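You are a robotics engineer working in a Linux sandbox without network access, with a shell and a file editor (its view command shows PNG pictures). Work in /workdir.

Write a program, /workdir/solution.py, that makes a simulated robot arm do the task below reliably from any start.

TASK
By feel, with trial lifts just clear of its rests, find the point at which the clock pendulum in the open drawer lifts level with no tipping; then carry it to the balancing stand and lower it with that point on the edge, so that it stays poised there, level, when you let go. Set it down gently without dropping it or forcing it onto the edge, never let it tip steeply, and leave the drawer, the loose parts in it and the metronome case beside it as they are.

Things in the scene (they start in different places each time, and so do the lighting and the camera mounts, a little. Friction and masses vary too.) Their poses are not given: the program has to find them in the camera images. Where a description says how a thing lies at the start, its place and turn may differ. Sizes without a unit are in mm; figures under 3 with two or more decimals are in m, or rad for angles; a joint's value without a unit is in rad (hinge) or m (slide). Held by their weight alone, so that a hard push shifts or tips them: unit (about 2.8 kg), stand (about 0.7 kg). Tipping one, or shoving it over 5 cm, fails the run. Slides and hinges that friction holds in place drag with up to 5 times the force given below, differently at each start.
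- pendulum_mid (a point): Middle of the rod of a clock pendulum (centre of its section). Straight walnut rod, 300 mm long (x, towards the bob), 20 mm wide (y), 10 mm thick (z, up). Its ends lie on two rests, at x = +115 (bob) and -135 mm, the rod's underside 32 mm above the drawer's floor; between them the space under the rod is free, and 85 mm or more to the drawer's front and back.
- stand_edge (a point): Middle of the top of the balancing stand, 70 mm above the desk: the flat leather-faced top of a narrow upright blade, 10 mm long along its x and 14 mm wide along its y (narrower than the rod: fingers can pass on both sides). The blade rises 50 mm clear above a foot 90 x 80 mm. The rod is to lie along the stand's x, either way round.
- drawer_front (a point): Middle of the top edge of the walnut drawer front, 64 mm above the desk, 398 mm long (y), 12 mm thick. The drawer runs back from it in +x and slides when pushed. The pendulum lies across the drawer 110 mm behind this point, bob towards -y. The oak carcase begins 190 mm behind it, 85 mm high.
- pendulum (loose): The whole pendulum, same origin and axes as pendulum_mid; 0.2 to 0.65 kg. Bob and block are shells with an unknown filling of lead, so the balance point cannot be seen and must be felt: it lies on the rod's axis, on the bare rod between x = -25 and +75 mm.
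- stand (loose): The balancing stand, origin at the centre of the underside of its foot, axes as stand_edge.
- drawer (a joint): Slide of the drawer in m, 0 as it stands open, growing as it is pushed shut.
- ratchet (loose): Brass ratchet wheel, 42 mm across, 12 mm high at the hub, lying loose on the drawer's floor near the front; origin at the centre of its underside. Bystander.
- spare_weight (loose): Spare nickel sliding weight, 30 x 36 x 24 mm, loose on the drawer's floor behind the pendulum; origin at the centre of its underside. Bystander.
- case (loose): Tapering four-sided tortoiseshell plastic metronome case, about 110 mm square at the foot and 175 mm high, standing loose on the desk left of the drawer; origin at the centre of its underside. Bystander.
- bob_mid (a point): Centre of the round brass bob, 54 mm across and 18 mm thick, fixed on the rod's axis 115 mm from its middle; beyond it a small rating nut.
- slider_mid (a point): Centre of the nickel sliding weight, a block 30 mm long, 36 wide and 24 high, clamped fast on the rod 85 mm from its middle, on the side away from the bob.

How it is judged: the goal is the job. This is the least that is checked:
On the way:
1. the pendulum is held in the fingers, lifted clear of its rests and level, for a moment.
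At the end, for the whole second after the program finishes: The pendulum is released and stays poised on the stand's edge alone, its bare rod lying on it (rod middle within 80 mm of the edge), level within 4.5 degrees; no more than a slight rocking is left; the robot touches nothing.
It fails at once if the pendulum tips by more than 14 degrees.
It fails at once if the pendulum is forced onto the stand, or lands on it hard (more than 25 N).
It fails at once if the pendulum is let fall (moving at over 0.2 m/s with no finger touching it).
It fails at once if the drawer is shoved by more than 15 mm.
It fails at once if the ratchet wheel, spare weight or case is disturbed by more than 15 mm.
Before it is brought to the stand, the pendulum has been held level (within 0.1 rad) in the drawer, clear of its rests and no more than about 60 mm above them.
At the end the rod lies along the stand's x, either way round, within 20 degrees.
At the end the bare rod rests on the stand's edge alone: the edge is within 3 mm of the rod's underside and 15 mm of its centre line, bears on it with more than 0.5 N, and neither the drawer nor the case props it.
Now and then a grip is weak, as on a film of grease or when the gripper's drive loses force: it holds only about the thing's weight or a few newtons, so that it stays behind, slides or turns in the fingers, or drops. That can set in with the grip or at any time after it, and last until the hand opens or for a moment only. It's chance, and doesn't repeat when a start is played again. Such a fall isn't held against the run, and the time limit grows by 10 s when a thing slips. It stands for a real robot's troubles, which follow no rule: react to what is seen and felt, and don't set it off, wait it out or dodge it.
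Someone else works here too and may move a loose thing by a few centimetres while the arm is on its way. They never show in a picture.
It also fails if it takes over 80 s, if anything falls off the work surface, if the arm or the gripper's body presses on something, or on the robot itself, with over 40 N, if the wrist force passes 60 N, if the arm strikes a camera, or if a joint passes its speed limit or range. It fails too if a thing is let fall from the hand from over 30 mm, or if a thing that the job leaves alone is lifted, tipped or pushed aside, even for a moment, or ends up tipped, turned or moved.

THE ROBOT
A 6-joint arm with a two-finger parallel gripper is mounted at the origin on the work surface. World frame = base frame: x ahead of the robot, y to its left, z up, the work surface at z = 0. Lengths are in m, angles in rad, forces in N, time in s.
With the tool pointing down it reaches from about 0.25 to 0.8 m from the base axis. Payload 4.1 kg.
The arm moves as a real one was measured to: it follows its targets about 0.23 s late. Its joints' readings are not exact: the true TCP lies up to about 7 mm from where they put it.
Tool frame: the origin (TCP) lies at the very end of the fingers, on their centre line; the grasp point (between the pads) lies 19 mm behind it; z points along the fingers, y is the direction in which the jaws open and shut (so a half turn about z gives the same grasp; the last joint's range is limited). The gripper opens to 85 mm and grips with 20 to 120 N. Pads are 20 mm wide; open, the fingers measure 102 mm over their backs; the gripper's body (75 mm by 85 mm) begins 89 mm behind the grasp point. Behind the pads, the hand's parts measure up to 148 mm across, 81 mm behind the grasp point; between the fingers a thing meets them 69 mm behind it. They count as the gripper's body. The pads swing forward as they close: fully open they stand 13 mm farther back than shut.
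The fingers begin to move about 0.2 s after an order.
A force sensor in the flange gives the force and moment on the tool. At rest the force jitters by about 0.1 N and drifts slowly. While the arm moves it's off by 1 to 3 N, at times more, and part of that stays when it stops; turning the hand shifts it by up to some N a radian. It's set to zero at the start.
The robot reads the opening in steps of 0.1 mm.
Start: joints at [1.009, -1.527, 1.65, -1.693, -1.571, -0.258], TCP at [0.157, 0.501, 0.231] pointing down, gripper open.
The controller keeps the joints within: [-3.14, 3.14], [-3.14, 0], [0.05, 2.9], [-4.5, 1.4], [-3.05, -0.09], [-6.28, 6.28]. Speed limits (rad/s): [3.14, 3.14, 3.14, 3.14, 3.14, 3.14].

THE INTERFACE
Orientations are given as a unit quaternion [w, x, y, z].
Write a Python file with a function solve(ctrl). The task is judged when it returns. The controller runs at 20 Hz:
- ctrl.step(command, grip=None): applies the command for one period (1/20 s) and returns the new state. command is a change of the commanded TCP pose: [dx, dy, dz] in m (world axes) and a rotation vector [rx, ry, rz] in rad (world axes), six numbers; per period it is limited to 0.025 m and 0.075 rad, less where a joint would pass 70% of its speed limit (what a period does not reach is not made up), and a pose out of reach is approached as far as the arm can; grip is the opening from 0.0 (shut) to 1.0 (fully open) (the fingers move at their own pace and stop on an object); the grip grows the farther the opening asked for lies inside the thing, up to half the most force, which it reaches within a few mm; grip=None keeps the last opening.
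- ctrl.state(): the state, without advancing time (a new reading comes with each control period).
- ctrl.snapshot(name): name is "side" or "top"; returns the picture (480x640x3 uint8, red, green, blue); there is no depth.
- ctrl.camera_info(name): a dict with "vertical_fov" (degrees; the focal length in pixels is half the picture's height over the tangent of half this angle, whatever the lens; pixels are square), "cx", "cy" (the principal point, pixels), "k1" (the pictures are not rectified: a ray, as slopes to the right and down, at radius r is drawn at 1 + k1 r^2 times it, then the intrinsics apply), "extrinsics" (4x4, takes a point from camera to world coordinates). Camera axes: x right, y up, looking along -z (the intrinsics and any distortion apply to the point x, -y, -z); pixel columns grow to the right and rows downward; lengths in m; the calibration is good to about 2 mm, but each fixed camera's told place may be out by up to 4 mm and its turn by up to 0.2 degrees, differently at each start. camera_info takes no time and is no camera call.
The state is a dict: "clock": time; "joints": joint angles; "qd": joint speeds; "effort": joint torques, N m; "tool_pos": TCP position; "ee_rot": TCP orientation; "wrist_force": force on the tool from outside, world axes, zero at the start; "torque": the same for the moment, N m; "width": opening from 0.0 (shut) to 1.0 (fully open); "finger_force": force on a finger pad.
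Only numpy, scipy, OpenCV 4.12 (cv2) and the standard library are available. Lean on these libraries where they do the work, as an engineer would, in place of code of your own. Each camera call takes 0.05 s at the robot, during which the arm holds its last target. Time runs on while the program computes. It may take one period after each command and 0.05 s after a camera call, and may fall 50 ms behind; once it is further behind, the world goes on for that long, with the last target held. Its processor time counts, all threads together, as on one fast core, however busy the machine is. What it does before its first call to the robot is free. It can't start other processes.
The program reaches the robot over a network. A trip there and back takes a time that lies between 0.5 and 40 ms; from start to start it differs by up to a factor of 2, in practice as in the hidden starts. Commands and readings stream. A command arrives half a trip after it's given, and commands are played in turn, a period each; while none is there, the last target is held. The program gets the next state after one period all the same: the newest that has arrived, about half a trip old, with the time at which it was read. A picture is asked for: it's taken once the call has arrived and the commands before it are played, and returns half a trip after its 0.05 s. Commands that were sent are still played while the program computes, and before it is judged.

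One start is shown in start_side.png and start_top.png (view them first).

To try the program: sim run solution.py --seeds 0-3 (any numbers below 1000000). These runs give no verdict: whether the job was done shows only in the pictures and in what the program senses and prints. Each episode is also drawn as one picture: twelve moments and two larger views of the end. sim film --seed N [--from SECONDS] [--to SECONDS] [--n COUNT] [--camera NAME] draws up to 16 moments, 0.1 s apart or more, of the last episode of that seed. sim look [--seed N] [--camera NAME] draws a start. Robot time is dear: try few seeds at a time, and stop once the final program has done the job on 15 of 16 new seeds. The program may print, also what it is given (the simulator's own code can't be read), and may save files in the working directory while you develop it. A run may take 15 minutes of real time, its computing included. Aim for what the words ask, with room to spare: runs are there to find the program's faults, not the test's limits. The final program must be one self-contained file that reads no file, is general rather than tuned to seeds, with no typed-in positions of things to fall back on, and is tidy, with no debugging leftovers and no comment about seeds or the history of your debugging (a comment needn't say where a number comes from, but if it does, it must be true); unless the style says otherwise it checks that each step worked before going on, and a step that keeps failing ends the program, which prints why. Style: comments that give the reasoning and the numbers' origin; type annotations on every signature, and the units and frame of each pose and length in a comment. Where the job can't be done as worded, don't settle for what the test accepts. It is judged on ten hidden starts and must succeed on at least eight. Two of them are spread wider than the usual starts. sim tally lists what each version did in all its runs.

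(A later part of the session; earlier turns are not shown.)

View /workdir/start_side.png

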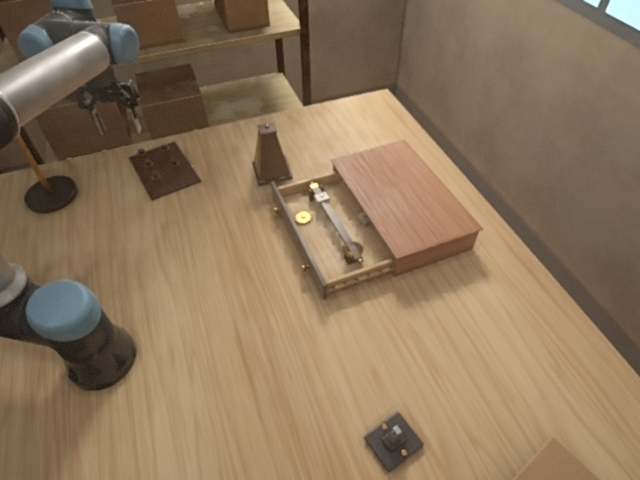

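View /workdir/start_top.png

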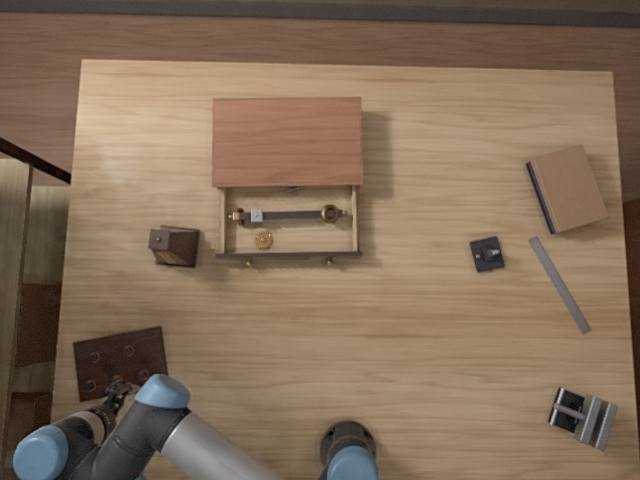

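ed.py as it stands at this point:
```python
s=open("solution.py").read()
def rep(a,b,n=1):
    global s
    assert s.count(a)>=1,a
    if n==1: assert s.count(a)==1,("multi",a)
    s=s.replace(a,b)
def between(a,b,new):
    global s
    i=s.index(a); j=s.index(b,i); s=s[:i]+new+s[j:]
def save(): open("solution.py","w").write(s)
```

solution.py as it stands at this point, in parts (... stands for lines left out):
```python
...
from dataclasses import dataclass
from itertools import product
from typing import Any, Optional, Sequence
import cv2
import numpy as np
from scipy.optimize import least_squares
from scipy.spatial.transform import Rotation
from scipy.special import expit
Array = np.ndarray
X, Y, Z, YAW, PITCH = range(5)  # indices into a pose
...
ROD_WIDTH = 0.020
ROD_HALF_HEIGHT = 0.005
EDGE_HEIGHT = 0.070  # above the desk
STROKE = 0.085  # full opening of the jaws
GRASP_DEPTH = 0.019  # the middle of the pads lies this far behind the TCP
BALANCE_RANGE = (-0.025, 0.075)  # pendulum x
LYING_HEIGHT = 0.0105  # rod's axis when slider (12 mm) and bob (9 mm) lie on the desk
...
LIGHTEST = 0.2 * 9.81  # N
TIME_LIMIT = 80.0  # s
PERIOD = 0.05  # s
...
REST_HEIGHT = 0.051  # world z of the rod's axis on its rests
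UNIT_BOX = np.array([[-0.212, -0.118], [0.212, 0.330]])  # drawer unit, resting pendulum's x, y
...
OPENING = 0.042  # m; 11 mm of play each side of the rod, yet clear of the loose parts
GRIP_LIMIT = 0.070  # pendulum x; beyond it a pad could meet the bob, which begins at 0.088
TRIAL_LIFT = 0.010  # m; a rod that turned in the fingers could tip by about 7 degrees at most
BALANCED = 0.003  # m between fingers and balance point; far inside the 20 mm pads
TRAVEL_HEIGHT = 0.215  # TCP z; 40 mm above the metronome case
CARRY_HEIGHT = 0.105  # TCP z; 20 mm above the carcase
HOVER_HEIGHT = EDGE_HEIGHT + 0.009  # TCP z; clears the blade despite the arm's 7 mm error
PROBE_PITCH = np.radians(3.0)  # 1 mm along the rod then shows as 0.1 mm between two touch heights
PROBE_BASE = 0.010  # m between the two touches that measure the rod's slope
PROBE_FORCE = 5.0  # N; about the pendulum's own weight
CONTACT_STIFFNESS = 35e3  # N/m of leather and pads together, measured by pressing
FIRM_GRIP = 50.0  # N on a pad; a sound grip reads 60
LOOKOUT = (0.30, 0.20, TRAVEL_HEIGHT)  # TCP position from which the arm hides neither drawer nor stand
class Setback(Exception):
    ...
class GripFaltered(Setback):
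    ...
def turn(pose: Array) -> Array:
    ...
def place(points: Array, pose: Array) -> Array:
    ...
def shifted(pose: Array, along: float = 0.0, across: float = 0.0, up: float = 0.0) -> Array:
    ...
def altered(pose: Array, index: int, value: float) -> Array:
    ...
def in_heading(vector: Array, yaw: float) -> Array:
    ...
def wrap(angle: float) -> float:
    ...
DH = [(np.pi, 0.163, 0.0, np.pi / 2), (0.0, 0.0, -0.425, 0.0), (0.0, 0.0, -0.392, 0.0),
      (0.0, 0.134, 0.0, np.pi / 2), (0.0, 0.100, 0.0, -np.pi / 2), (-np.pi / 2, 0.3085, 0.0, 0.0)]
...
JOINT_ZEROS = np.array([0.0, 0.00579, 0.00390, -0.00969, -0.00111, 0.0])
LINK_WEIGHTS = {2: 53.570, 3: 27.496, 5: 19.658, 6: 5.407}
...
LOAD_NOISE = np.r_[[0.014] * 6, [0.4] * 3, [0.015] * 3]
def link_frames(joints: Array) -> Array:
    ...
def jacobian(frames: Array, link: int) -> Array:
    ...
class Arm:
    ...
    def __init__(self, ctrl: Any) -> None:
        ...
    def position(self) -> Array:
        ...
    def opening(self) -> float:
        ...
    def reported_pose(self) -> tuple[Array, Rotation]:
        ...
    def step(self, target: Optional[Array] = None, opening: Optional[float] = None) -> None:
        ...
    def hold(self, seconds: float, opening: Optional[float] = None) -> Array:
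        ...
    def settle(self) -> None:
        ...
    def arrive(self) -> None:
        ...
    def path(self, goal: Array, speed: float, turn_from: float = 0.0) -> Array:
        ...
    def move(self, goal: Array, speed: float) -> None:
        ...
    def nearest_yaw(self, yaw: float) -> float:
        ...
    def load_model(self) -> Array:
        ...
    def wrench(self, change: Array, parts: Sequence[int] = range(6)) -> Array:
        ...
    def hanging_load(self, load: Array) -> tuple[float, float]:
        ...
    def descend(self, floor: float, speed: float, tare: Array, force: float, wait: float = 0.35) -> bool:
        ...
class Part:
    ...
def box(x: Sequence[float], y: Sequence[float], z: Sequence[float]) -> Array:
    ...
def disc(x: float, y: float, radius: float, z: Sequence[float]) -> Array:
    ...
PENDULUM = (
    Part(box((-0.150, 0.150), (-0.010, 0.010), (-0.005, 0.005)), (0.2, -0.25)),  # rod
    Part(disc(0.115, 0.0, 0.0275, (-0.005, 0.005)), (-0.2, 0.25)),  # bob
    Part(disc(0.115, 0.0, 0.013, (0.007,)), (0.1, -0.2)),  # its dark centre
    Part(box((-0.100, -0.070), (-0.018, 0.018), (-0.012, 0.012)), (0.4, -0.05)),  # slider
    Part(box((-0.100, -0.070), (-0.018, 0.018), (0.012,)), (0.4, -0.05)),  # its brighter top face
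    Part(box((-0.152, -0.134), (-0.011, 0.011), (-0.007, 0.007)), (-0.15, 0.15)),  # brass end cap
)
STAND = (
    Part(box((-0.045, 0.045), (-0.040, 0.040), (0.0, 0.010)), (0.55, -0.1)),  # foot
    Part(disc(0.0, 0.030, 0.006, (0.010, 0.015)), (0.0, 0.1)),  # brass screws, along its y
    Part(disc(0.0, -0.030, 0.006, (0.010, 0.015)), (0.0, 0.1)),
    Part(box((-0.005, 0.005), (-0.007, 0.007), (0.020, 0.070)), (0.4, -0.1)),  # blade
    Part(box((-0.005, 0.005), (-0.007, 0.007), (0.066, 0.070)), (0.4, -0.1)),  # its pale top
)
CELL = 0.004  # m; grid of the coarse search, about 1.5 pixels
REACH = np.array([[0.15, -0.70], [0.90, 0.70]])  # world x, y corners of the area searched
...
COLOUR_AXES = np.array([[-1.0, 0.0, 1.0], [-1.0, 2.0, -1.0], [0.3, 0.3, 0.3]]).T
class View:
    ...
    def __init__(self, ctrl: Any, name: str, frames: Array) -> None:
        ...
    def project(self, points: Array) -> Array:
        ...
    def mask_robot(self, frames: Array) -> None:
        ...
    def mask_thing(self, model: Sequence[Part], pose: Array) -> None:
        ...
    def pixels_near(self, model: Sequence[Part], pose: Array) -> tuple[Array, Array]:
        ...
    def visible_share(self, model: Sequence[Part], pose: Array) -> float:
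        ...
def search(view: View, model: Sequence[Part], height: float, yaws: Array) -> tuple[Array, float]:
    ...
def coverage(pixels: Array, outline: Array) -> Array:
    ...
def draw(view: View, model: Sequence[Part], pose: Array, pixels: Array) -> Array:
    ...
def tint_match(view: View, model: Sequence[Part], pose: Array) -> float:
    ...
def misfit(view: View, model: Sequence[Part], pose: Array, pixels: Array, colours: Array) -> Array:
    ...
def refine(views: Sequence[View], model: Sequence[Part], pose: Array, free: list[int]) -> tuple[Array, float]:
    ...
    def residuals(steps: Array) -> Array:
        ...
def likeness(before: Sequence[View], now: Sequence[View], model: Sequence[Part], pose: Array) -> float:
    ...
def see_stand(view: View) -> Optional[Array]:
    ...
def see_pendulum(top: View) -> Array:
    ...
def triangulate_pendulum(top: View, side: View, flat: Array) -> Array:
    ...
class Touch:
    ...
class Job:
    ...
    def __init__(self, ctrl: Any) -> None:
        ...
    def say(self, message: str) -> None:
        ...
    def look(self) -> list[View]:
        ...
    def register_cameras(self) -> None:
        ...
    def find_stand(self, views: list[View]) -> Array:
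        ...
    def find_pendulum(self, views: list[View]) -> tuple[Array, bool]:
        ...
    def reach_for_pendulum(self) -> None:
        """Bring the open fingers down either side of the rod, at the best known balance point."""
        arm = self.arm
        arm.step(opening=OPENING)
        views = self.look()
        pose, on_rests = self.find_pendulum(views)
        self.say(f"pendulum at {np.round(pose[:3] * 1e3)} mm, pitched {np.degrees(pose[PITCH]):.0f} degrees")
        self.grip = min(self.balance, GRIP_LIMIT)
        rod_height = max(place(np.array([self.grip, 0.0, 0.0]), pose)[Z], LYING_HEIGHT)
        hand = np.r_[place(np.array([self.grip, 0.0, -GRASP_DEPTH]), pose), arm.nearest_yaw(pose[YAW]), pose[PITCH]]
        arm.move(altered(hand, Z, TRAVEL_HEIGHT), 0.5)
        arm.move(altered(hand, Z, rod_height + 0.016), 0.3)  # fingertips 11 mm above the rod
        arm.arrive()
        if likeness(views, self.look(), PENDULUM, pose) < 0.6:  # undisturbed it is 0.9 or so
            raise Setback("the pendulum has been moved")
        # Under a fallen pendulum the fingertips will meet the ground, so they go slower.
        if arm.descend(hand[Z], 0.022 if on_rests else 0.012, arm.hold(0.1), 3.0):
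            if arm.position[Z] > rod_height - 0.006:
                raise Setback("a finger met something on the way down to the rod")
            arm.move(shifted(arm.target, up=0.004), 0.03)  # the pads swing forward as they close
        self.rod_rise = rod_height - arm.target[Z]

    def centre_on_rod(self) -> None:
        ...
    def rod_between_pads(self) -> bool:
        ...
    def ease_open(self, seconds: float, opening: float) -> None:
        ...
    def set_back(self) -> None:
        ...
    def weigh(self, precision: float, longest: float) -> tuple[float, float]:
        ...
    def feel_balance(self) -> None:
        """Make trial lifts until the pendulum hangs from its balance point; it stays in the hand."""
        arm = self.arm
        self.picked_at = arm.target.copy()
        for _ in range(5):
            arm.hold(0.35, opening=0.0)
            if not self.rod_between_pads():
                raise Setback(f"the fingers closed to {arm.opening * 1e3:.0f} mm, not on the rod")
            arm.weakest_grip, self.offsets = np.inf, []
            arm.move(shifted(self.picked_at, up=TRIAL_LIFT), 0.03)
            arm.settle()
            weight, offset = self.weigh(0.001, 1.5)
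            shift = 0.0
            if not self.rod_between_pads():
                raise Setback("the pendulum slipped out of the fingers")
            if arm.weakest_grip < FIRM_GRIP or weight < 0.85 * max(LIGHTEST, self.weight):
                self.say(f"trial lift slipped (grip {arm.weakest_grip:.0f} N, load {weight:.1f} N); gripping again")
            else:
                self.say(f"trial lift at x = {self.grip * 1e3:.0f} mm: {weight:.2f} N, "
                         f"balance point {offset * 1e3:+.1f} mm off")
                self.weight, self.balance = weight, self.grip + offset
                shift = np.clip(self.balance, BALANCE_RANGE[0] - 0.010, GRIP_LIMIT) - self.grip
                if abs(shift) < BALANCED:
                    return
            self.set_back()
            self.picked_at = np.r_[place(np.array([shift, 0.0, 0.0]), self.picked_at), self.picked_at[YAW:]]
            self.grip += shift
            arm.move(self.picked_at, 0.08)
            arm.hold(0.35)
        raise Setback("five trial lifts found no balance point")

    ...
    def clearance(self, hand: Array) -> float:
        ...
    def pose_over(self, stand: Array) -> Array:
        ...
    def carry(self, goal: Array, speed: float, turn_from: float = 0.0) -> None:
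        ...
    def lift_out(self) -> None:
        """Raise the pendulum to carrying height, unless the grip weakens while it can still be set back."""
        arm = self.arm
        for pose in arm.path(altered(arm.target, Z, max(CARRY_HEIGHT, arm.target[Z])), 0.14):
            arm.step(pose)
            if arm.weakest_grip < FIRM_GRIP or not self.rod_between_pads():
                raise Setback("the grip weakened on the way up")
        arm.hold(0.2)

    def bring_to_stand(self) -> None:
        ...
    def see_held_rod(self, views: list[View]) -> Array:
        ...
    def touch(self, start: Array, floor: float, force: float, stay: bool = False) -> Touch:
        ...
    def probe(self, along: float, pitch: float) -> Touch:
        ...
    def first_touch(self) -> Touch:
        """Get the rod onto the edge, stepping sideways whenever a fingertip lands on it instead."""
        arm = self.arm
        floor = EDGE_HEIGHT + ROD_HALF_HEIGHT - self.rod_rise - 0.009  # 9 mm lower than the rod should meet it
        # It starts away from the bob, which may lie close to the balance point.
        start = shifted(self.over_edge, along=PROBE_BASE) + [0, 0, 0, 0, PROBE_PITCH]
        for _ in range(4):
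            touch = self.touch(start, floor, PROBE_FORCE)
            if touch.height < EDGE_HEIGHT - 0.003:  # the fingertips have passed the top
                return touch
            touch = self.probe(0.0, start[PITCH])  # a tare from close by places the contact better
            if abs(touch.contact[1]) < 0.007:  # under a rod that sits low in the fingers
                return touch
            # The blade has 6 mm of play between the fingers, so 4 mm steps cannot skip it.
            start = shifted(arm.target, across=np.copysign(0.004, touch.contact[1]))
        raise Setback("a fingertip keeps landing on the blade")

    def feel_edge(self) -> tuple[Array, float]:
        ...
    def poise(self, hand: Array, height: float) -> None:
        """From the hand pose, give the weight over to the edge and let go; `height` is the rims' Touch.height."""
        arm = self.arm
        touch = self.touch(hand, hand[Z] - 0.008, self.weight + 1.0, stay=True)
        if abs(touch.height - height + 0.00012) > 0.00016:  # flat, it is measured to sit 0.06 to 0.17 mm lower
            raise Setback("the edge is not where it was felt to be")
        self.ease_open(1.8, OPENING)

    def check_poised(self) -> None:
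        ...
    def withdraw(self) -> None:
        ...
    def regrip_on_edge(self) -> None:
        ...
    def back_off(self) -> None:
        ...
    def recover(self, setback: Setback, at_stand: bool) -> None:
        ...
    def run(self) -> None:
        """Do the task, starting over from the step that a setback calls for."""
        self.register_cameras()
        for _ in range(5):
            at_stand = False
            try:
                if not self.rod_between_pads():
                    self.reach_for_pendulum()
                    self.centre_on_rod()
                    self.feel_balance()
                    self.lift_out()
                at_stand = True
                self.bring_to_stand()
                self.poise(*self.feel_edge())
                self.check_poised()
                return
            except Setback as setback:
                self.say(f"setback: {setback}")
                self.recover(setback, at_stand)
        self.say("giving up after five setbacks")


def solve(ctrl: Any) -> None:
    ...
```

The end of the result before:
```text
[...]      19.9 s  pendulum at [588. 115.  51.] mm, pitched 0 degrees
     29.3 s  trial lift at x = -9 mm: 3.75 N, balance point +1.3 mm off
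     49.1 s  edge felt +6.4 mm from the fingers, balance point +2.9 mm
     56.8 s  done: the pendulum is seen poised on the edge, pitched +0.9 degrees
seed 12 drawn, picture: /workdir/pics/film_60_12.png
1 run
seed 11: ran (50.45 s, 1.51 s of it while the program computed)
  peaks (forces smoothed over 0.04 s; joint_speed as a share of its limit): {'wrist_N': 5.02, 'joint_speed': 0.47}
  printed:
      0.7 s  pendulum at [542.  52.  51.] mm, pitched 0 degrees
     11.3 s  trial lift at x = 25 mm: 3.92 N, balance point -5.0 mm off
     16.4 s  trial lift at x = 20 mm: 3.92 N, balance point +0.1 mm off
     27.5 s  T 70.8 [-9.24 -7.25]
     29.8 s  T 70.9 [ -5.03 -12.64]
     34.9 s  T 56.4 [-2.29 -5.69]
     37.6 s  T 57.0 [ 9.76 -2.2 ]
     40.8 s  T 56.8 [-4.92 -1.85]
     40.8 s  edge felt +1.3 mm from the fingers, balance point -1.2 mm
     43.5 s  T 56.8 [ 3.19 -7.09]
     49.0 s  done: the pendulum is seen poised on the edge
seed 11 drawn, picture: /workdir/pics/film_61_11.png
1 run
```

```bash
cd /workdir; python3 - <<'E'
import pickle,numpy as np,solution as S
log,_=pickle.load(open("logs/15.pk","rb"))
f=np.array([l["wrist_force"][2] for l in log])
for i,l in enumerate(log):
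    if f[i]>9 or f[min(i+1,len(f)-1)]>9: print(round(l["clock"],2),S.link_frames(l["joints"])[6,:3,3].round(4),l["wrist_force"].round(1),round(l["width"]*85,1))
E
```

```text
28.88 [ 0.5591 -0.2229 -0.0007] [ 1.2 -1.1  0.9] 42.0
28.93 [ 0.5592 -0.223  -0.0011] [-2.8  0.4 12.2] 42.0
28.98 [ 0.5593 -0.2231 -0.0012] [-7.6  3.2 21.8] 42.0
29.02 [ 0.5593 -0.2231 -0.0013] [-9.9  4.3 25.9] 42.0
29.07 [ 0.5593 -0.2231 -0.0012] [-7.2  2.7 19.2] 42.0
29.12 [ 0.5592 -0.223  -0.0011] [-4.5  1.4 12.3] 42.0
32.02 [ 0.5596 -0.2238  0.0029] [ 1.3 -1.5  1. ] 22.0
32.08 [ 0.5597 -0.2239  0.003 ] [-2.8  0.7 11.5] 17.7
```

```bash
cd /workdir; cat > p10.py <<'E'
from ed import *
rep('''        # Under a fallen pendulum the fingertips will meet the ground, so they go slower.
        if arm.descend(hand[Z], 0.022 if on_rests else 0.012, arm.hold(0.1), 3.0):''','''        # The fingertips stay 3 mm above the desk. Under a fallen pendulum they may meet
        # something else, such as the drawer's floor, so they go slower.
        if arm.descend(max(hand[Z], 0.003), 0.022 if on_rests else 0.009, arm.hold(0.1), 3.0):''')
rep('''        for pose in arm.path(altered(arm.target, Z, max(CARRY_HEIGHT, arm.target[Z])), 0.14):
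''','''        top = altered(arm.target, Z, max(CARRY_HEIGHT, arm.target[Z]))
        for pose in [*arm.path(top, 0.14), *[top] * 5]:  # five periods more for the arm's lag
''')
rep('''on the way up")
        arm.hold(0.2)
''','''on the way up")
''')
rep('''Touch.height."""
        arm = self.arm
        touch =''','''Touch.height."""
        touch =''')
save()
E
python3 p10.py; python3 -m pyflakes solution.py; sim run solution.py --seeds 100-103
```

```text
seed 100: ran (44.32 s, 1.43 s of it while the program computed)
  peaks (forces smoothed over 0.04 s; joint_speed as a share of its limit): {'wrist_N': 6.06, 'joint_speed': 0.35}
  printed:
      0.7 s  pendulum at [618.  84.  51.] mm, pitched 0 degrees
     11.7 s  trial lift at x = 25 mm: 5.41 N, balance point +6.8 mm off
     16.4 s  trial lift at x = 32 mm: 5.38 N, balance point -1.2 mm off
     34.9 s  edge felt -2.3 mm from the fingers, balance point +1.5 mm
     42.8 s  done: the pendulum is seen poised on the edge, pitched +0.7 degrees
seed 101: ran (43.47 s, 1.31 s of it while the program computed)
  peaks (forces smoothed over 0.04 s; joint_speed as a share of its limit): {'wrist_N': 6.05, 'joint_speed': 0.51}
  printed:
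      0.6 s  pendulum at [643.  99.  51.] mm, pitched 0 degrees
     11.6 s  trial lift at x = 25 mm: 5.36 N, balance point +8.3 mm off
     16.4 s  trial lift at x = 33 mm: 5.36 N, balance point -0.2 mm off
     34.0 s  edge felt -0.3 mm from the fingers, balance point -0.4 mm
     42.0 s  done: the pendulum is seen poised on the edge, pitched +0.0 degrees
seed 102: ran (56.54 s, 1.56 s of it while the program computed)
  peaks (forces smoothed over 0.04 s; joint_speed as a share of its limit): {'wrist_N': 5.74, 'joint_speed': 0.53}; upsets: ['stand was moved 26 mm at 27.2 s']
  printed:
      0.6 s  pendulum at [613. 155.  51.] mm, pitched 0 degrees
     10.8 s  trial lift at x = 25 mm: 4.79 N, balance point +13.4 mm off
     15.6 s  trial lift slipped (grip 28 N, load 4.8 N); gripping again
     20.8 s  trial lift slipped (grip 37 N, load 2.6 N); gripping again
     24.4 s  trial lift at x = 38 mm: 4.78 N, balance point -0.1 mm off
     29.3 s  setback: the stand has been moved
     47.1 s  edge felt +0.2 mm from the fingers, balance point -0.4 mm
     55.1 s  done: the pendulum is seen poised on the edge, pitched +1.1 degrees
seed 103: ran (45.63 s, 1.57 s of it while the program computed)
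  peaks (forces smoothed over 0.04 s; joint_speed as a share of its limit): {'wrist_N': 4.94, 'joint_speed': 0.5}; upsets: ['stand was moved 18 mm at 14.3 s']
  printed:
      0.6 s  pendulum at [571.  53.  51.] mm, pitched 0 degrees
     11.8 s  trial lift at x = 25 mm: 3.32 N, balance point +1.5 mm off
     16.3 s  setback: the stand has been moved
     36.0 s  edge felt +8.6 mm from the fingers, balance point -0.0 mm
     44.1 s  done: the pendulum is seen poised on the edge, pitched +0.2 degrees
seed 100 drawn, picture: /workdir/pics/film_65_100.png
seed 101 drawn, picture: /workdir/pics/film_65_101.png
seed 102 drawn, picture: /workdir/pics/film_65_102.png
seed 103 drawn, picture: /workdir/pics/film_65_103.png
4 run
```

View /workdir/pics/film_65_102.png

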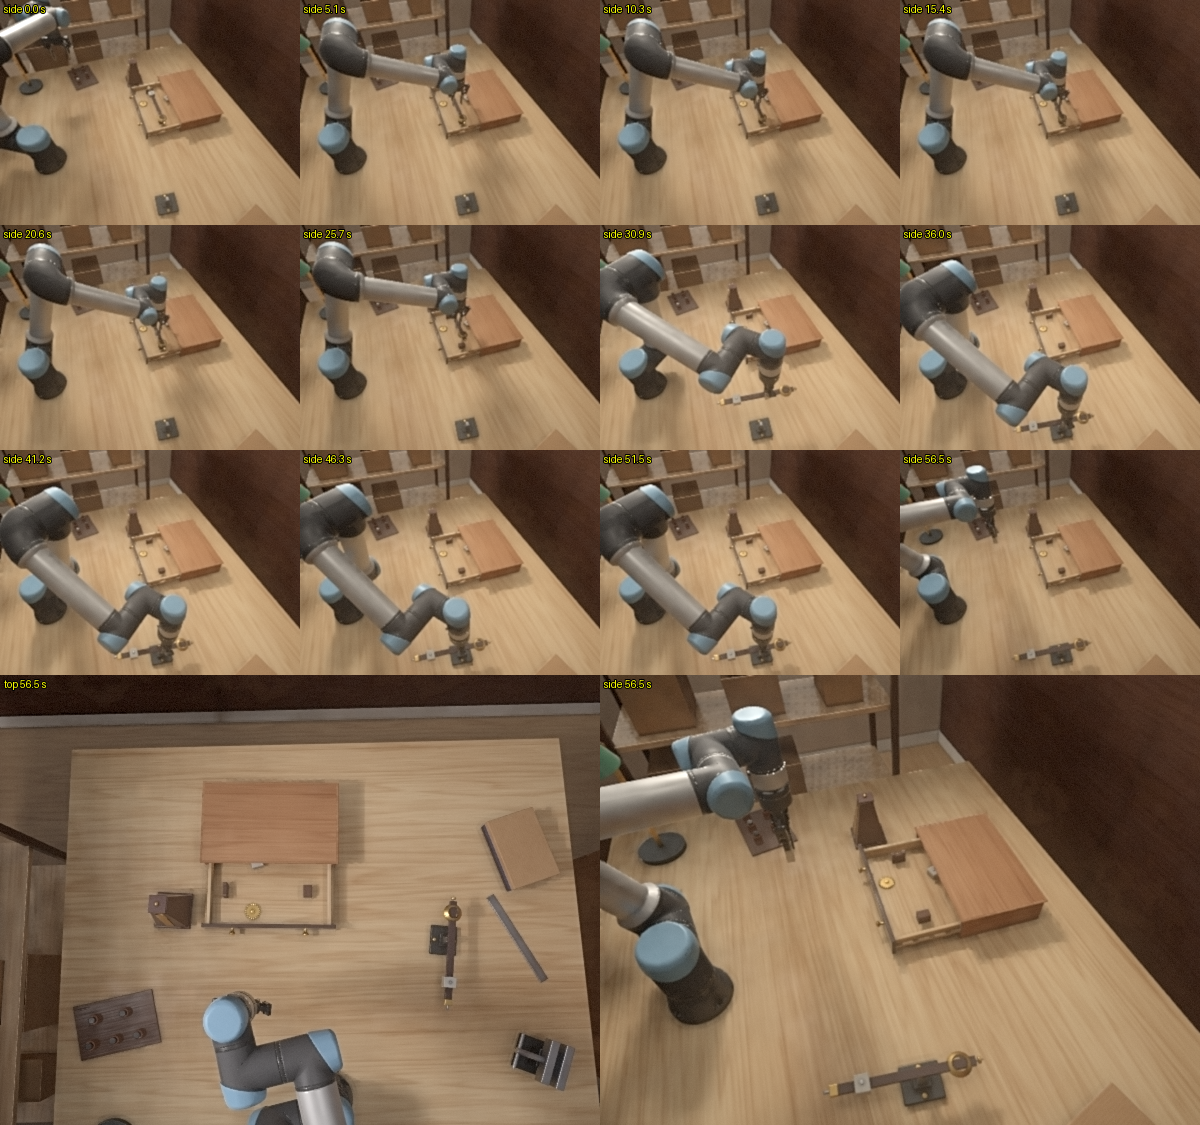

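```bash
cd /workdir; cat > p11.py <<'E'
from ed import *
rep('''        # It starts away from the bob, which may lie close to the balance point.
        start = shifted(self.over_edge, along=PROBE_BASE) + [0, 0, 0, 0, PROBE_PITCH]''','''        # Sight may be 10 mm out along the rod and the bob begins at x = 0.088, so the edge is
        # aimed at x = 0.068 at most; this first touch is a further PROBE_BASE from the bob.
        start = shifted(self.over_edge, along=PROBE_BASE + max(self.balance - 0.068, 0.0))
        start[PITCH] += PROBE_PITCH''')
rep('''        for _ in range(5):
            arm.hold(0.35, opening=0.0)''','''        for _ in range(6):
            arm.hold(0.35, opening=0.0)''')
rep("five trial lifts","six trial lifts")
save()
E
python3 p11.py; python3 -m pyflakes solution.py; md5sum solution.py; sim run solution.py --seeds 200-207
```

```text
ebc05305afb96b9657fc8935090a2d4a  solution.py
seed 200: ran (46.86 s, 1.44 s of it while the program computed)
  peaks (forces smoothed over 0.04 s; joint_speed as a share of its limit): {'wrist_N': 4.54, 'joint_speed': 0.43}
  printed:
      0.6 s  pendulum at [668. 111.  51.] mm, pitched 0 degrees
     11.6 s  trial lift at x = 25 mm: 3.93 N, balance point +20.9 mm off
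     16.8 s  trial lift at x = 46 mm: 3.94 N, balance point -0.8 mm off
     37.8 s  edge felt +1.4 mm from the fingers, balance point -1.4 mm
     45.4 s  done: the pendulum is seen poised on the edge, pitched +0.4 degrees
seed 201: ran (41.2 s, 1.41 s of it while the program computed)
  peaks (forces smoothed over 0.04 s; joint_speed as a share of its limit): {'wrist_N': 4.43, 'joint_speed': 0.5}
  printed:
      0.6 s  pendulum at [661.  27.  51.] mm, pitched 0 degrees
     12.0 s  trial lift at x = 25 mm: 3.81 N, balance point -2.9 mm off
     31.6 s  edge felt +0.1 mm from the fingers, balance point -3.6 mm
     39.7 s  done: the pendulum is seen poised on the edge, pitched +0.4 degrees
seed 202: ran (46.73 s, 1.38 s of it while the program computed)
  peaks (forces smoothed over 0.04 s; joint_speed as a share of its limit): {'wrist_N': 4.46, 'joint_speed': 0.51}
  printed:
      0.6 s  pendulum at [607. 185.  51.] mm, pitched 0 degrees
     11.2 s  trial lift at x = 25 mm: 3.13 N, balance point -26.9 mm off
     16.8 s  trial lift at x = -2 mm: 3.13 N, balance point -1.2 mm off
     37.4 s  edge felt +0.7 mm from the fingers, balance point -0.4 mm
     45.3 s  done: the pendulum is seen poised on the edge, pitched +0.5 degrees
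seed 203: ran (44.87 s, 1.72 s of it while the program computed)
  peaks (forces smoothed over 0.04 s; joint_speed as a share of its limit): {'wrist_N': 5.08, 'joint_speed': 0.48}; upsets: ['stand was moved 23 mm at 14.7 s']
  printed:
      0.7 s  pendulum at [519. 122.  51.] mm, pitched 0 degrees
     11.8 s  trial lift at x = 25 mm: 3.49 N, balance point +2.2 mm off
     16.5 s  setback: the stand has been moved
     35.4 s  edge felt +5.8 mm from the fingers, balance point +0.9 mm
     43.4 s  done: the pendulum is seen poised on the edge, pitched +0.4 degrees
seed 204: ran (43.76 s, 1.3 s of it while the program computed)
  peaks (forces smoothed over 0.04 s; joint_speed as a share of its limit): {'wrist_N': 5.06, 'joint_speed': 0.31}
  printed:
      0.6 s  pendulum at [620. 245.  51.] mm, pitched 0 degrees
     10.8 s  trial lift at x = 25 mm: 4.41 N, balance point -11.4 mm off
     15.5 s  trial lift at x = 14 mm: 4.43 N, balance point -0.4 mm off
     34.3 s  edge felt -1.0 mm from the fingers, balance point +1.4 mm
     42.3 s  done: the pendulum is seen poised on the edge, pitched +0.4 degrees
seed 205: ran (42.78 s, 1.63 s of it while the program computed)
  peaks (forces smoothed over 0.04 s; joint_speed as a share of its limit): {'wrist_N': 6.15, 'joint_speed': 0.33}; upsets: ['stand was moved 21 mm at 13.9 s']
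  printed:
      0.7 s  pendulum at [541. 131.  51.] mm, pitched 0 degrees
     11.4 s  trial lift at x = 25 mm: 5.43 N, balance point +0.2 mm off
     15.8 s  setback: the stand has been moved
     33.4 s  edge felt +0.7 mm from the fingers, balance point +1.3 mm
     41.4 s  done: the pendulum is seen poised on the edge, pitched +0.7 degrees
seed 206: ran (48.83 s, 1.55 s of it while the program computed)
  peaks (forces smoothed over 0.04 s; joint_speed as a share of its limit): {'wrist_N': 4.99, 'joint_speed': 0.47}; upsets: ['stand was moved 22 mm at 19.7 s']
  printed:
      0.6 s  pendulum at [689. 127.  51.] mm, pitched 0 degrees
     11.9 s  trial lift at x = 25 mm: 4.32 N, balance point -5.5 mm off
     16.9 s  trial lift at x = 20 mm: 4.31 N, balance point -1.2 mm off
     21.4 s  setback: the stand has been moved
     39.3 s  edge felt -0.2 mm from the fingers, balance point -1.8 mm
     47.4 s  done: the pendulum is seen poised on the edge, pitched +0.2 degrees
seed 207: ran (47.58 s, 1.5 s of it while the program computed)
  peaks (forces smoothed over 0.04 s; joint_speed as a share of its limit): {'wrist_N': 5.47, 'joint_speed': 0.35}; upsets: ['stand was moved 16 mm at 18.5 s']
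  printed:
      0.7 s  pendulum at [503. 183.  51.] mm, pitched 0 degrees
     11.2 s  trial lift at x = 25 mm: 4.16 N, balance point +9.4 mm off
     16.2 s  trial lift at x = 34 mm: 4.16 N, balance point +1.1 mm off
     20.6 s  setback: the stand has been moved
     38.3 s  edge felt +0.1 mm from the fingers, balance point +1.2 mm
     46.2 s  done: the pendulum is seen poised on the edge, pitched -0.9 degrees
seed 200 drawn, picture: /workdir/pics/film_73_200.png
seed 201 drawn, picture: /workdir/pics/film_73_201.png
seed 202 drawn, picture: /workdir/pics/film_73_202.png
seed 203 drawn, picture: /workdir/pics/film_73_203.png
seed 204 drawn, picture: /workdir/pics/film_73_204.png
seed 205 drawn, picture: /workdir/pics/film_73_205.png
seed 206 drawn, picture: /workdir/pics/film_73_206.png
seed 207 drawn, picture: /workdir/pics/film_73_207.png
8 run
```

```bash
cd /workdir && md5sum solution.py && sim run solution.py --seeds 208-215 2>&1 | tail -150
```

```text
ebc05305afb96b9657fc8935090a2d4a  solution.py
seed 208: ran (43.34 s, 1.35 s of it while the program computed)
  peaks (forces smoothed over 0.04 s; joint_speed as a share of its limit): {'wrist_N': 6.17, 'joint_speed': 0.51}
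  printed:
      0.7 s  pendulum at [664. 207.  51.] mm, pitched 0 degrees
     10.8 s  trial lift at x = 25 mm: 5.48 N, balance point +7.5 mm off
     15.6 s  trial lift at x = 32 mm: 5.48 N, balance point +0.5 mm off
     34.4 s  edge felt +0.4 mm from the fingers, balance point -0.0 mm
     41.9 s  done: the pendulum is seen poised on the edge, pitched +0.2 degrees
seed 209: ran (42.97 s, 1.33 s of it while the program computed)
  peaks (forces smoothed over 0.04 s; joint_speed as a share of its limit): {'wrist_N': 5.73, 'joint_speed': 0.35}
  printed:
      0.6 s  pendulum at [668. 158.  51.] mm, pitched 0 degrees
     10.8 s  trial lift at x = 25 mm: 5.08 N, balance point +6.6 mm off
     15.5 s  trial lift at x = 32 mm: 5.07 N, balance point -0.0 mm off
     33.8 s  edge felt -1.5 mm from the fingers, balance point +0.8 mm
     41.5 s  done: the pendulum is seen poised on the edge, pitched +2.1 degrees
seed 210: ran (48.19 s, 1.53 s of it while the program computed)
  peaks (forces smoothed over 0.04 s; joint_speed as a share of its limit): {'wrist_N': 4.81, 'joint_speed': 0.35}; upsets: ['stand was moved 23 mm at 18.7 s']
  printed:
      0.6 s  pendulum at [593. 104.  51.] mm, pitched 0 degrees
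     11.0 s  trial lift at x = 25 mm: 4.05 N, balance point -24.7 mm off
     16.2 s  trial lift at x = 0 mm: 4.03 N, balance point -0.7 mm off
     20.6 s  setback: the stand has been moved
     38.9 s  edge felt -1.1 mm from the fingers, balance point +0.6 mm
     46.8 s  done: the pendulum is seen poised on the edge, pitched +1.1 degrees
seed 211: ran (49.83 s, 1.56 s of it while the program computed)
  peaks (forces smoothed over 0.04 s; joint_speed as a share of its limit): {'wrist_N': 6.13, 'joint_speed': 0.49}; upsets: ['stand was moved 22 mm at 19.0 s']
  printed:
      0.6 s  pendulum at [639.  75.  51.] mm, pitched 0 degrees
     11.7 s  trial lift at x = 25 mm: 3.80 N, balance point +23.9 mm off
     16.6 s  trial lift at x = 49 mm: 3.80 N, balance point +0.9 mm off
     21.1 s  setback: the stand has been moved
     40.6 s  edge felt +3.3 mm from the fingers, balance point +0.9 mm
     48.4 s  done: the pendulum is seen poised on the edge, pitched +1.2 degrees
seed 212: ran (48.41 s, 1.35 s of it while the program computed)
  peaks (forces smoothed over 0.04 s; joint_speed as a share of its limit): {'wrist_N': 4.58, 'joint_speed': 0.52}
  printed:
      0.7 s  pendulum at [582. 170.  51.] mm, pitched 0 degrees
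     12.2 s  trial lift slipped (grip 11 N, load 1.3 N); gripping again
     17.7 s  trial lift at x = 25 mm: 2.88 N, balance point +2.8 mm off
     39.0 s  edge felt +2.5 mm from the fingers, balance point +1.8 mm
     47.0 s  done: the pendulum is seen poised on the edge, pitched +0.7 degrees
seed 213: ran (43.73 s, 1.41 s of it while the program computed)
  peaks (forces smoothed over 0.04 s; joint_speed as a share of its limit): {'wrist_N': 5.4, 'joint_speed': 0.43}
  printed:
      0.6 s  pendulum at [604. 125.  51.] mm, pitched 0 degrees
     10.8 s  trial lift at x = 25 mm: 4.76 N, balance point +35.6 mm off
     15.9 s  trial lift at x = 61 mm: 4.75 N, balance point +0.0 mm off
     34.2 s  edge felt -0.3 mm from the fingers, balance point -1.4 mm
     42.2 s  done: the pendulum is seen poised on the edge, pitched +0.2 degrees
seed 214: ran (48.16 s, 1.57 s of it while the program computed)
  peaks (forces smoothed over 0.04 s; joint_speed as a share of its limit): {'wrist_N': 4.89, 'joint_speed': 0.5}; upsets: ['stand was moved 24 mm at 18.8 s']
  printed:
      0.6 s  pendulum at [674.   3.  51.] mm, pitched 0 degrees
     11.4 s  trial lift at x = 25 mm: 4.23 N, balance point +31.8 mm off
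     16.7 s  trial lift at x = 57 mm: 4.22 N, balance point +0.5 mm off
     20.7 s  setback: the stand has been moved
     38.9 s  edge felt +0.8 mm from the fingers, balance point +0.9 mm
     46.7 s  done: the pendulum is seen poised on the edge, pitched +1.0 degrees
seed 215: ran (50.13 s, 1.67 s of it while the program computed)
  peaks (forces smoothed over 0.04 s; joint_speed as a share of its limit): {'wrist_N': 4.22, 'joint_speed': 0.51}; upsets: ['stand was moved 25 mm at 19.0 s']
  printed:
      0.6 s  pendulum at [665.  -1.  51.] mm, pitched 0 degrees
     11.7 s  trial lift at x = 25 mm: 3.19 N, balance point +19.8 mm off
     17.1 s  trial lift at x = 45 mm: 3.17 N, balance point -0.8 mm off
     21.0 s  setback: the stand has been moved
     40.9 s  edge felt +3.2 mm from the fingers, balance point -1.7 mm
     48.6 s  done: the pendulum is seen poised on the edge, pitched +0.7 degrees
seed 208 drawn, picture: /workdir/pics/film_81_208.png
seed 209 drawn, picture: /workdir/pics/film_81_209.png
seed 210 drawn, picture: /workdir/pics/film_81_210.png
seed 211 drawn, picture: /workdir/pics/film_81_211.png
seed 212 drawn, picture: /workdir/pics/film_81_212.png
seed 213 drawn, picture: /workdir/pics/film_81_213.png
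seed 214 drawn, picture: /workdir/pics/film_81_214.png
seed 215 drawn, picture: /workdir/pics/film_81_215.png
8 run
```

View /workdir/pics/film_81_209.png

```bash
cd /workdir && python3 -c "
import cv2,glob
for f in sorted(glob.glob('pics/film_73_2*.png')+glob.glob('pics/film_81_2*.png')): print(f, cv2.imread(f).shape)"; sim tally | tail -30
```

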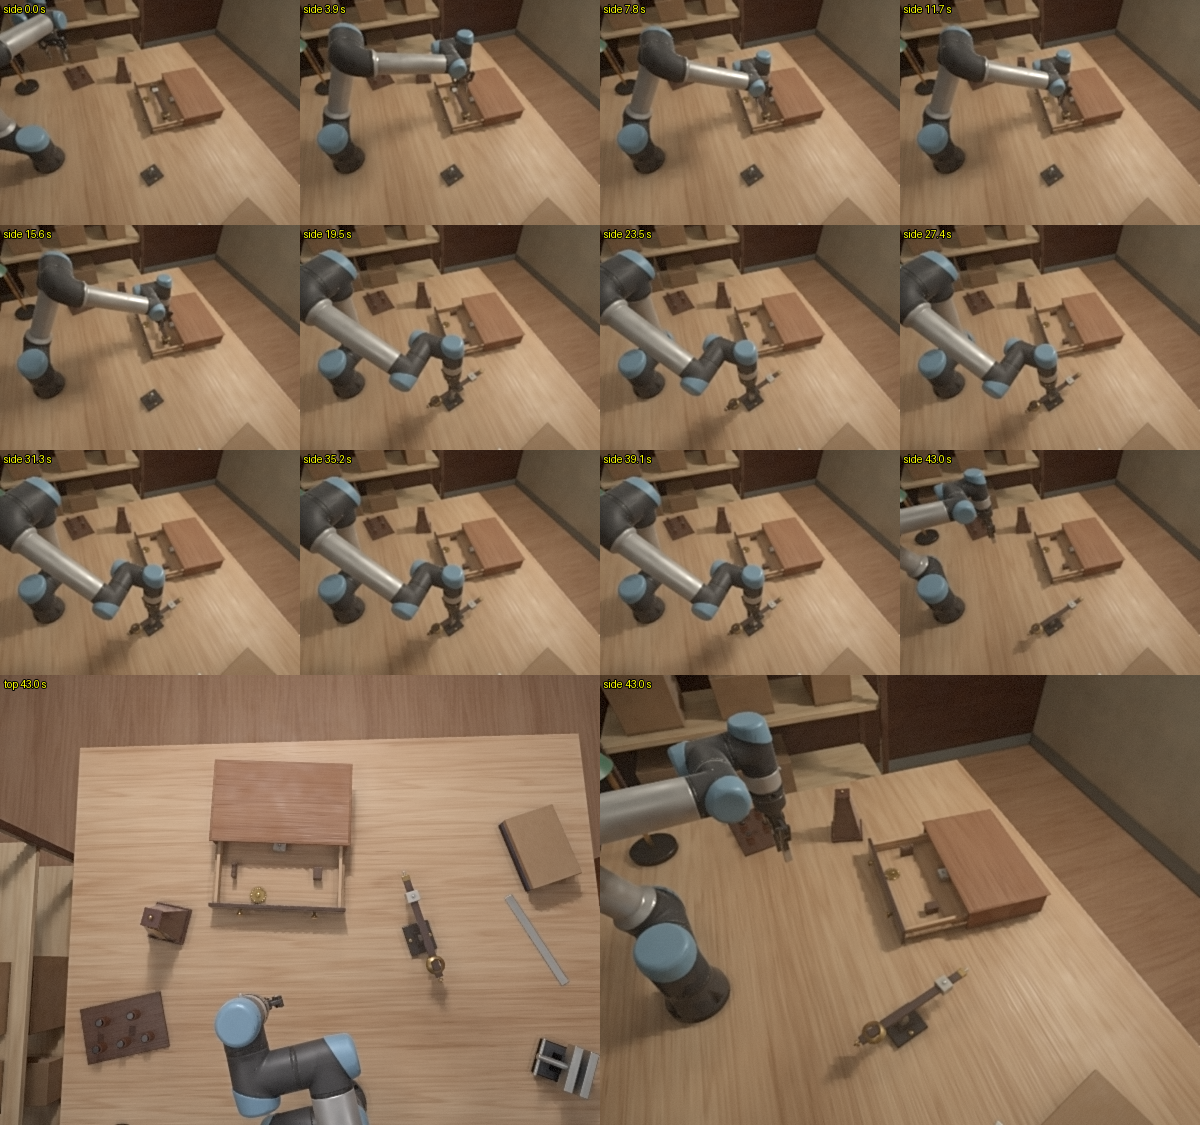

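```text
pics/film_73_200.png (1125, 1200, 3)
pics/film_73_201.png (1125, 1200, 3)
pics/film_73_202.png (1125, 1200, 3)
pics/film_73_203.png (1125, 1200, 3)
pics/film_73_204.png (1125, 1200, 3)
pics/film_73_205.png (1125, 1200, 3)
pics/film_73_206.png (1125, 1200, 3)
pics/film_73_207.png (1125, 1200, 3)
pics/film_81_208.png (1125, 1200, 3)
pics/film_81_209.png (1125, 1200, 3)
pics/film_81_210.png (1125, 1200, 3)
pics/film_81_211.png (1125, 1200, 3)
pics/film_81_212.png (1125, 1200, 3)
pics/film_81_213.png (1125, 1200, 3)
pics/film_81_214.png (1125, 1200, 3)
pics/film_81_215.png (1125, 1200, 3)
versions 1-31: 51 runs
version 32, dev/d13.py: 1 runs, on seeds 13; peak wrist force 6 N, highest fall 0 mm, largest shift of a thing to be left alone 0 mm
version 33, dev/d14.py: 1 runs, on seeds 14; peak wrist force 5 N, highest fall 0 mm, largest shift of a thing to be left alone 0 mm
version 34, dev/d15.py: 1 runs, on seeds 15; peak wrist force 6 N, highest fall 0 mm, largest shift of a thing to be left alone 0 mm
version 35, dev/d16.py: 1 runs, on seeds 16; peak wrist force 7 N, highest fall 0 mm, largest shift of a thing to be left alone 0 mm
version 36, dev/d15.py: 1 runs, on seeds 15; peak wrist force 15 N, highest fall 93 mm, largest shift of a thing to be left alone 0 mm
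version 37, dev/d5.py: 1 runs, on seeds 5; peak wrist force 6 N, highest fall 52 mm, largest shift of a thing to be left alone 1 mm
version 38, dev/d10.py: 1 runs, on seeds 10; peak wrist force 7 N, highest fall 0 mm, largest shift of a thing to be left alone 0 mm
version 39, dev/d15.py: 1 runs, on seeds 15; peak wrist force 26 N, highest fall 93 mm, largest shift of a thing to be left alone 0 mm
version 40, dev/d12.py: 1 runs, on seeds 12; peak wrist force 4 N, highest fall 36 mm, largest shift of a thing to be left alone 0 mm
version 41, dev/d11.py: 1 runs, on seeds 11; peak wrist force 5 N, highest fall 0 mm, largest shift of a thing to be left alone 0 mm
version 42, solution.py: 4 runs, on seeds 100-103; peak wrist force 6 N, highest fall 0 mm, largest shift of a thing to be left alone 0 mm
version 43, solution.py as it stands: 16 runs, on seeds 200-215; peak wrist force 6 N, highest fall 0 mm, largest shift of a thing to be left alone 0 mm
```

```bash
cd /workdir && python3 -c "
import cv2,glob,numpy as np
fs=sorted(glob.glob('pics/film_73_2*.png')+glob.glob('pics/film_81_2*.png'))
for k in range(2):
    t=[]
    for f in fs[8*k:8*k+8]:
        im=cv2.imread(f)[675:].copy()
        cv2.putText(im,f[-7:-4],(500,40),0,1.2,(0,255,255),3)
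        t.append(cv2.resize(im,(900,338),interpolation=cv2.INTER_AREA))
    cv2.imwrite(f'pics/ends{k}.png',np.vstack([np.hstack(t[i:i+2]) for i in range(0,8,2)]))
"
```

View /workdir/pics/ends0.png

View /workdir/pics/ends1.png

```bash
cd /workdir && sed -n 1,470p solution.py
```

```bash
cd /workdir && sed -n 471,1000p solution.py
```

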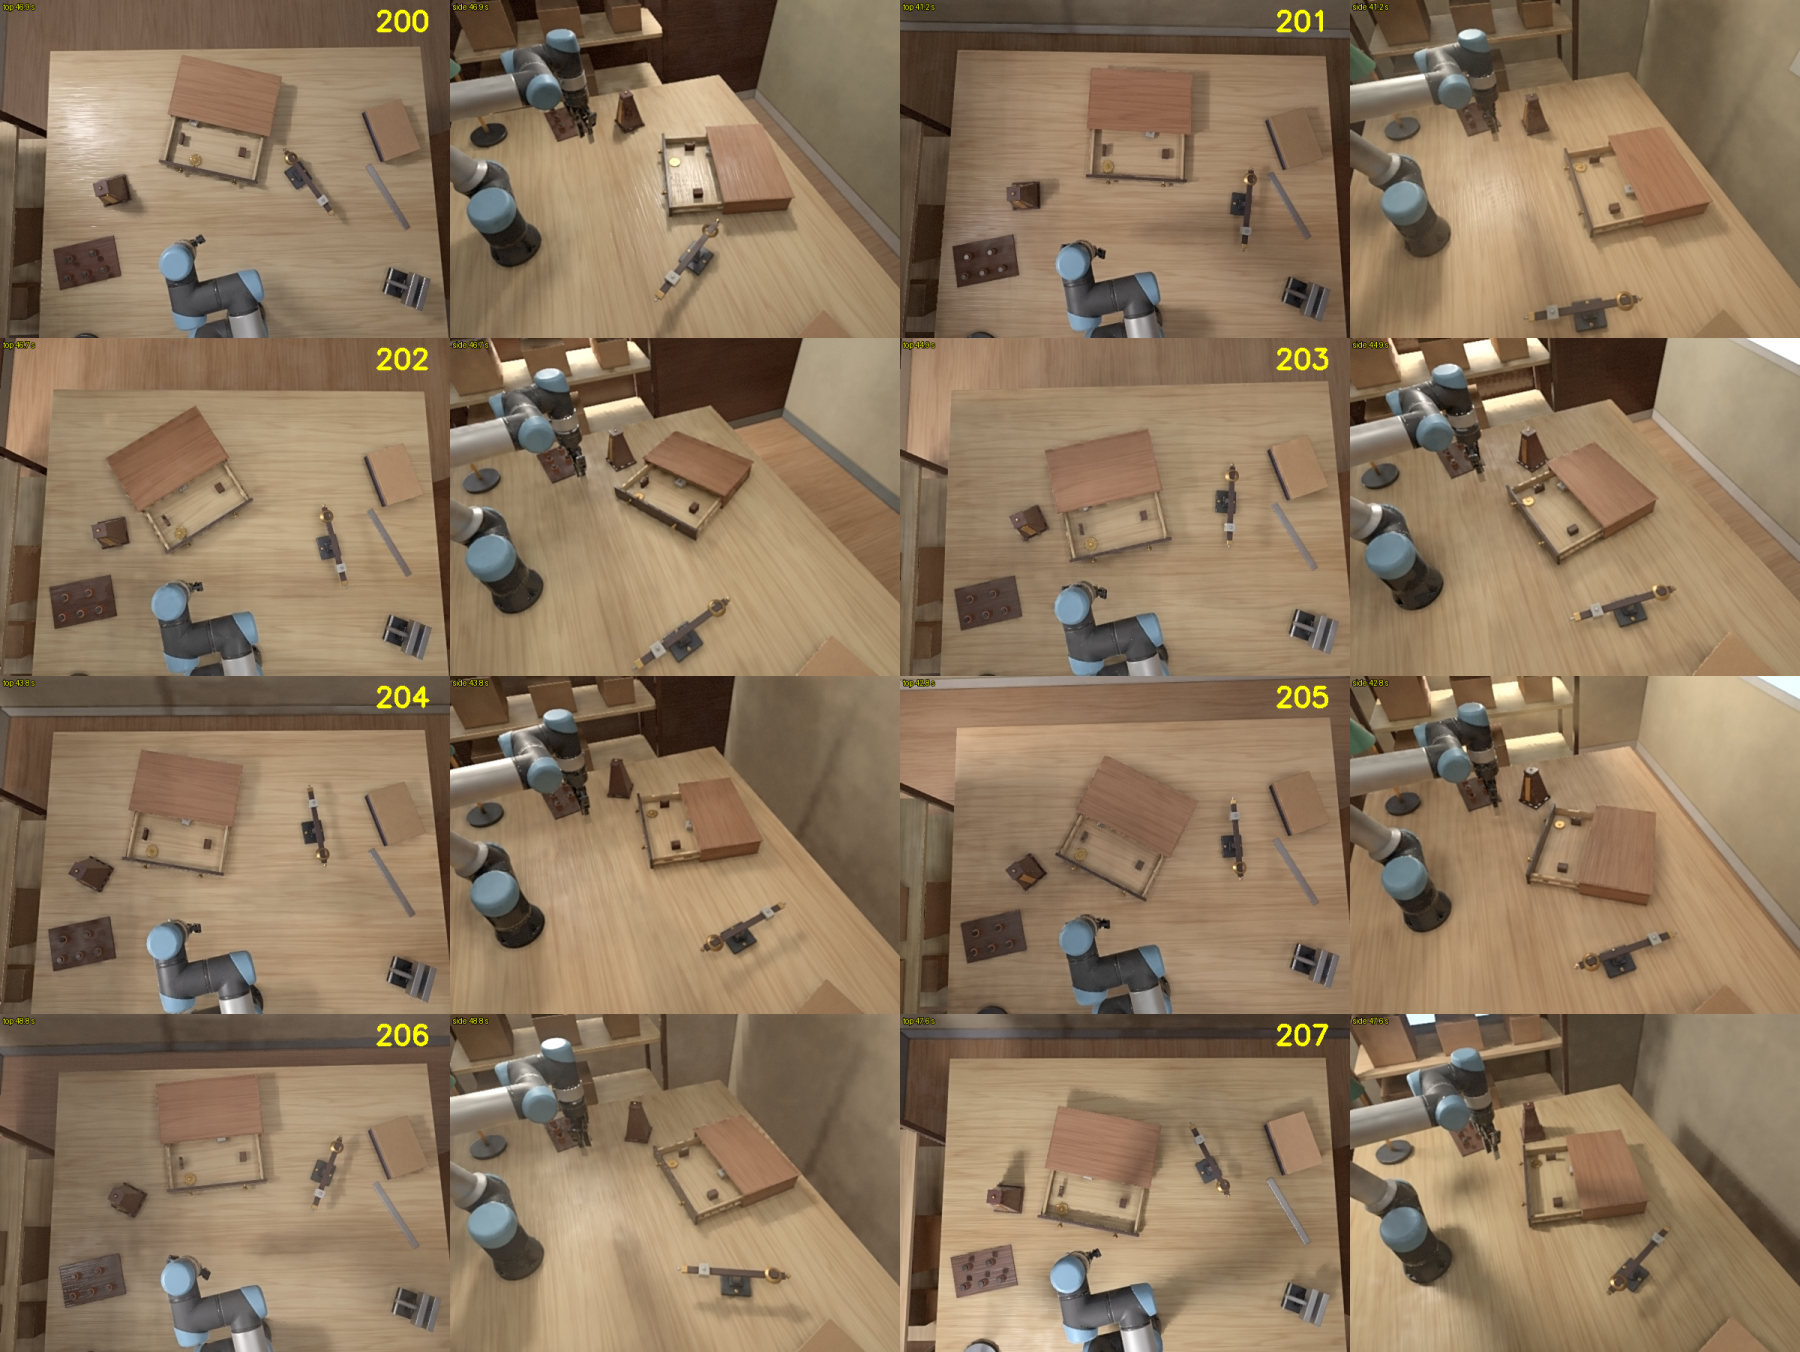

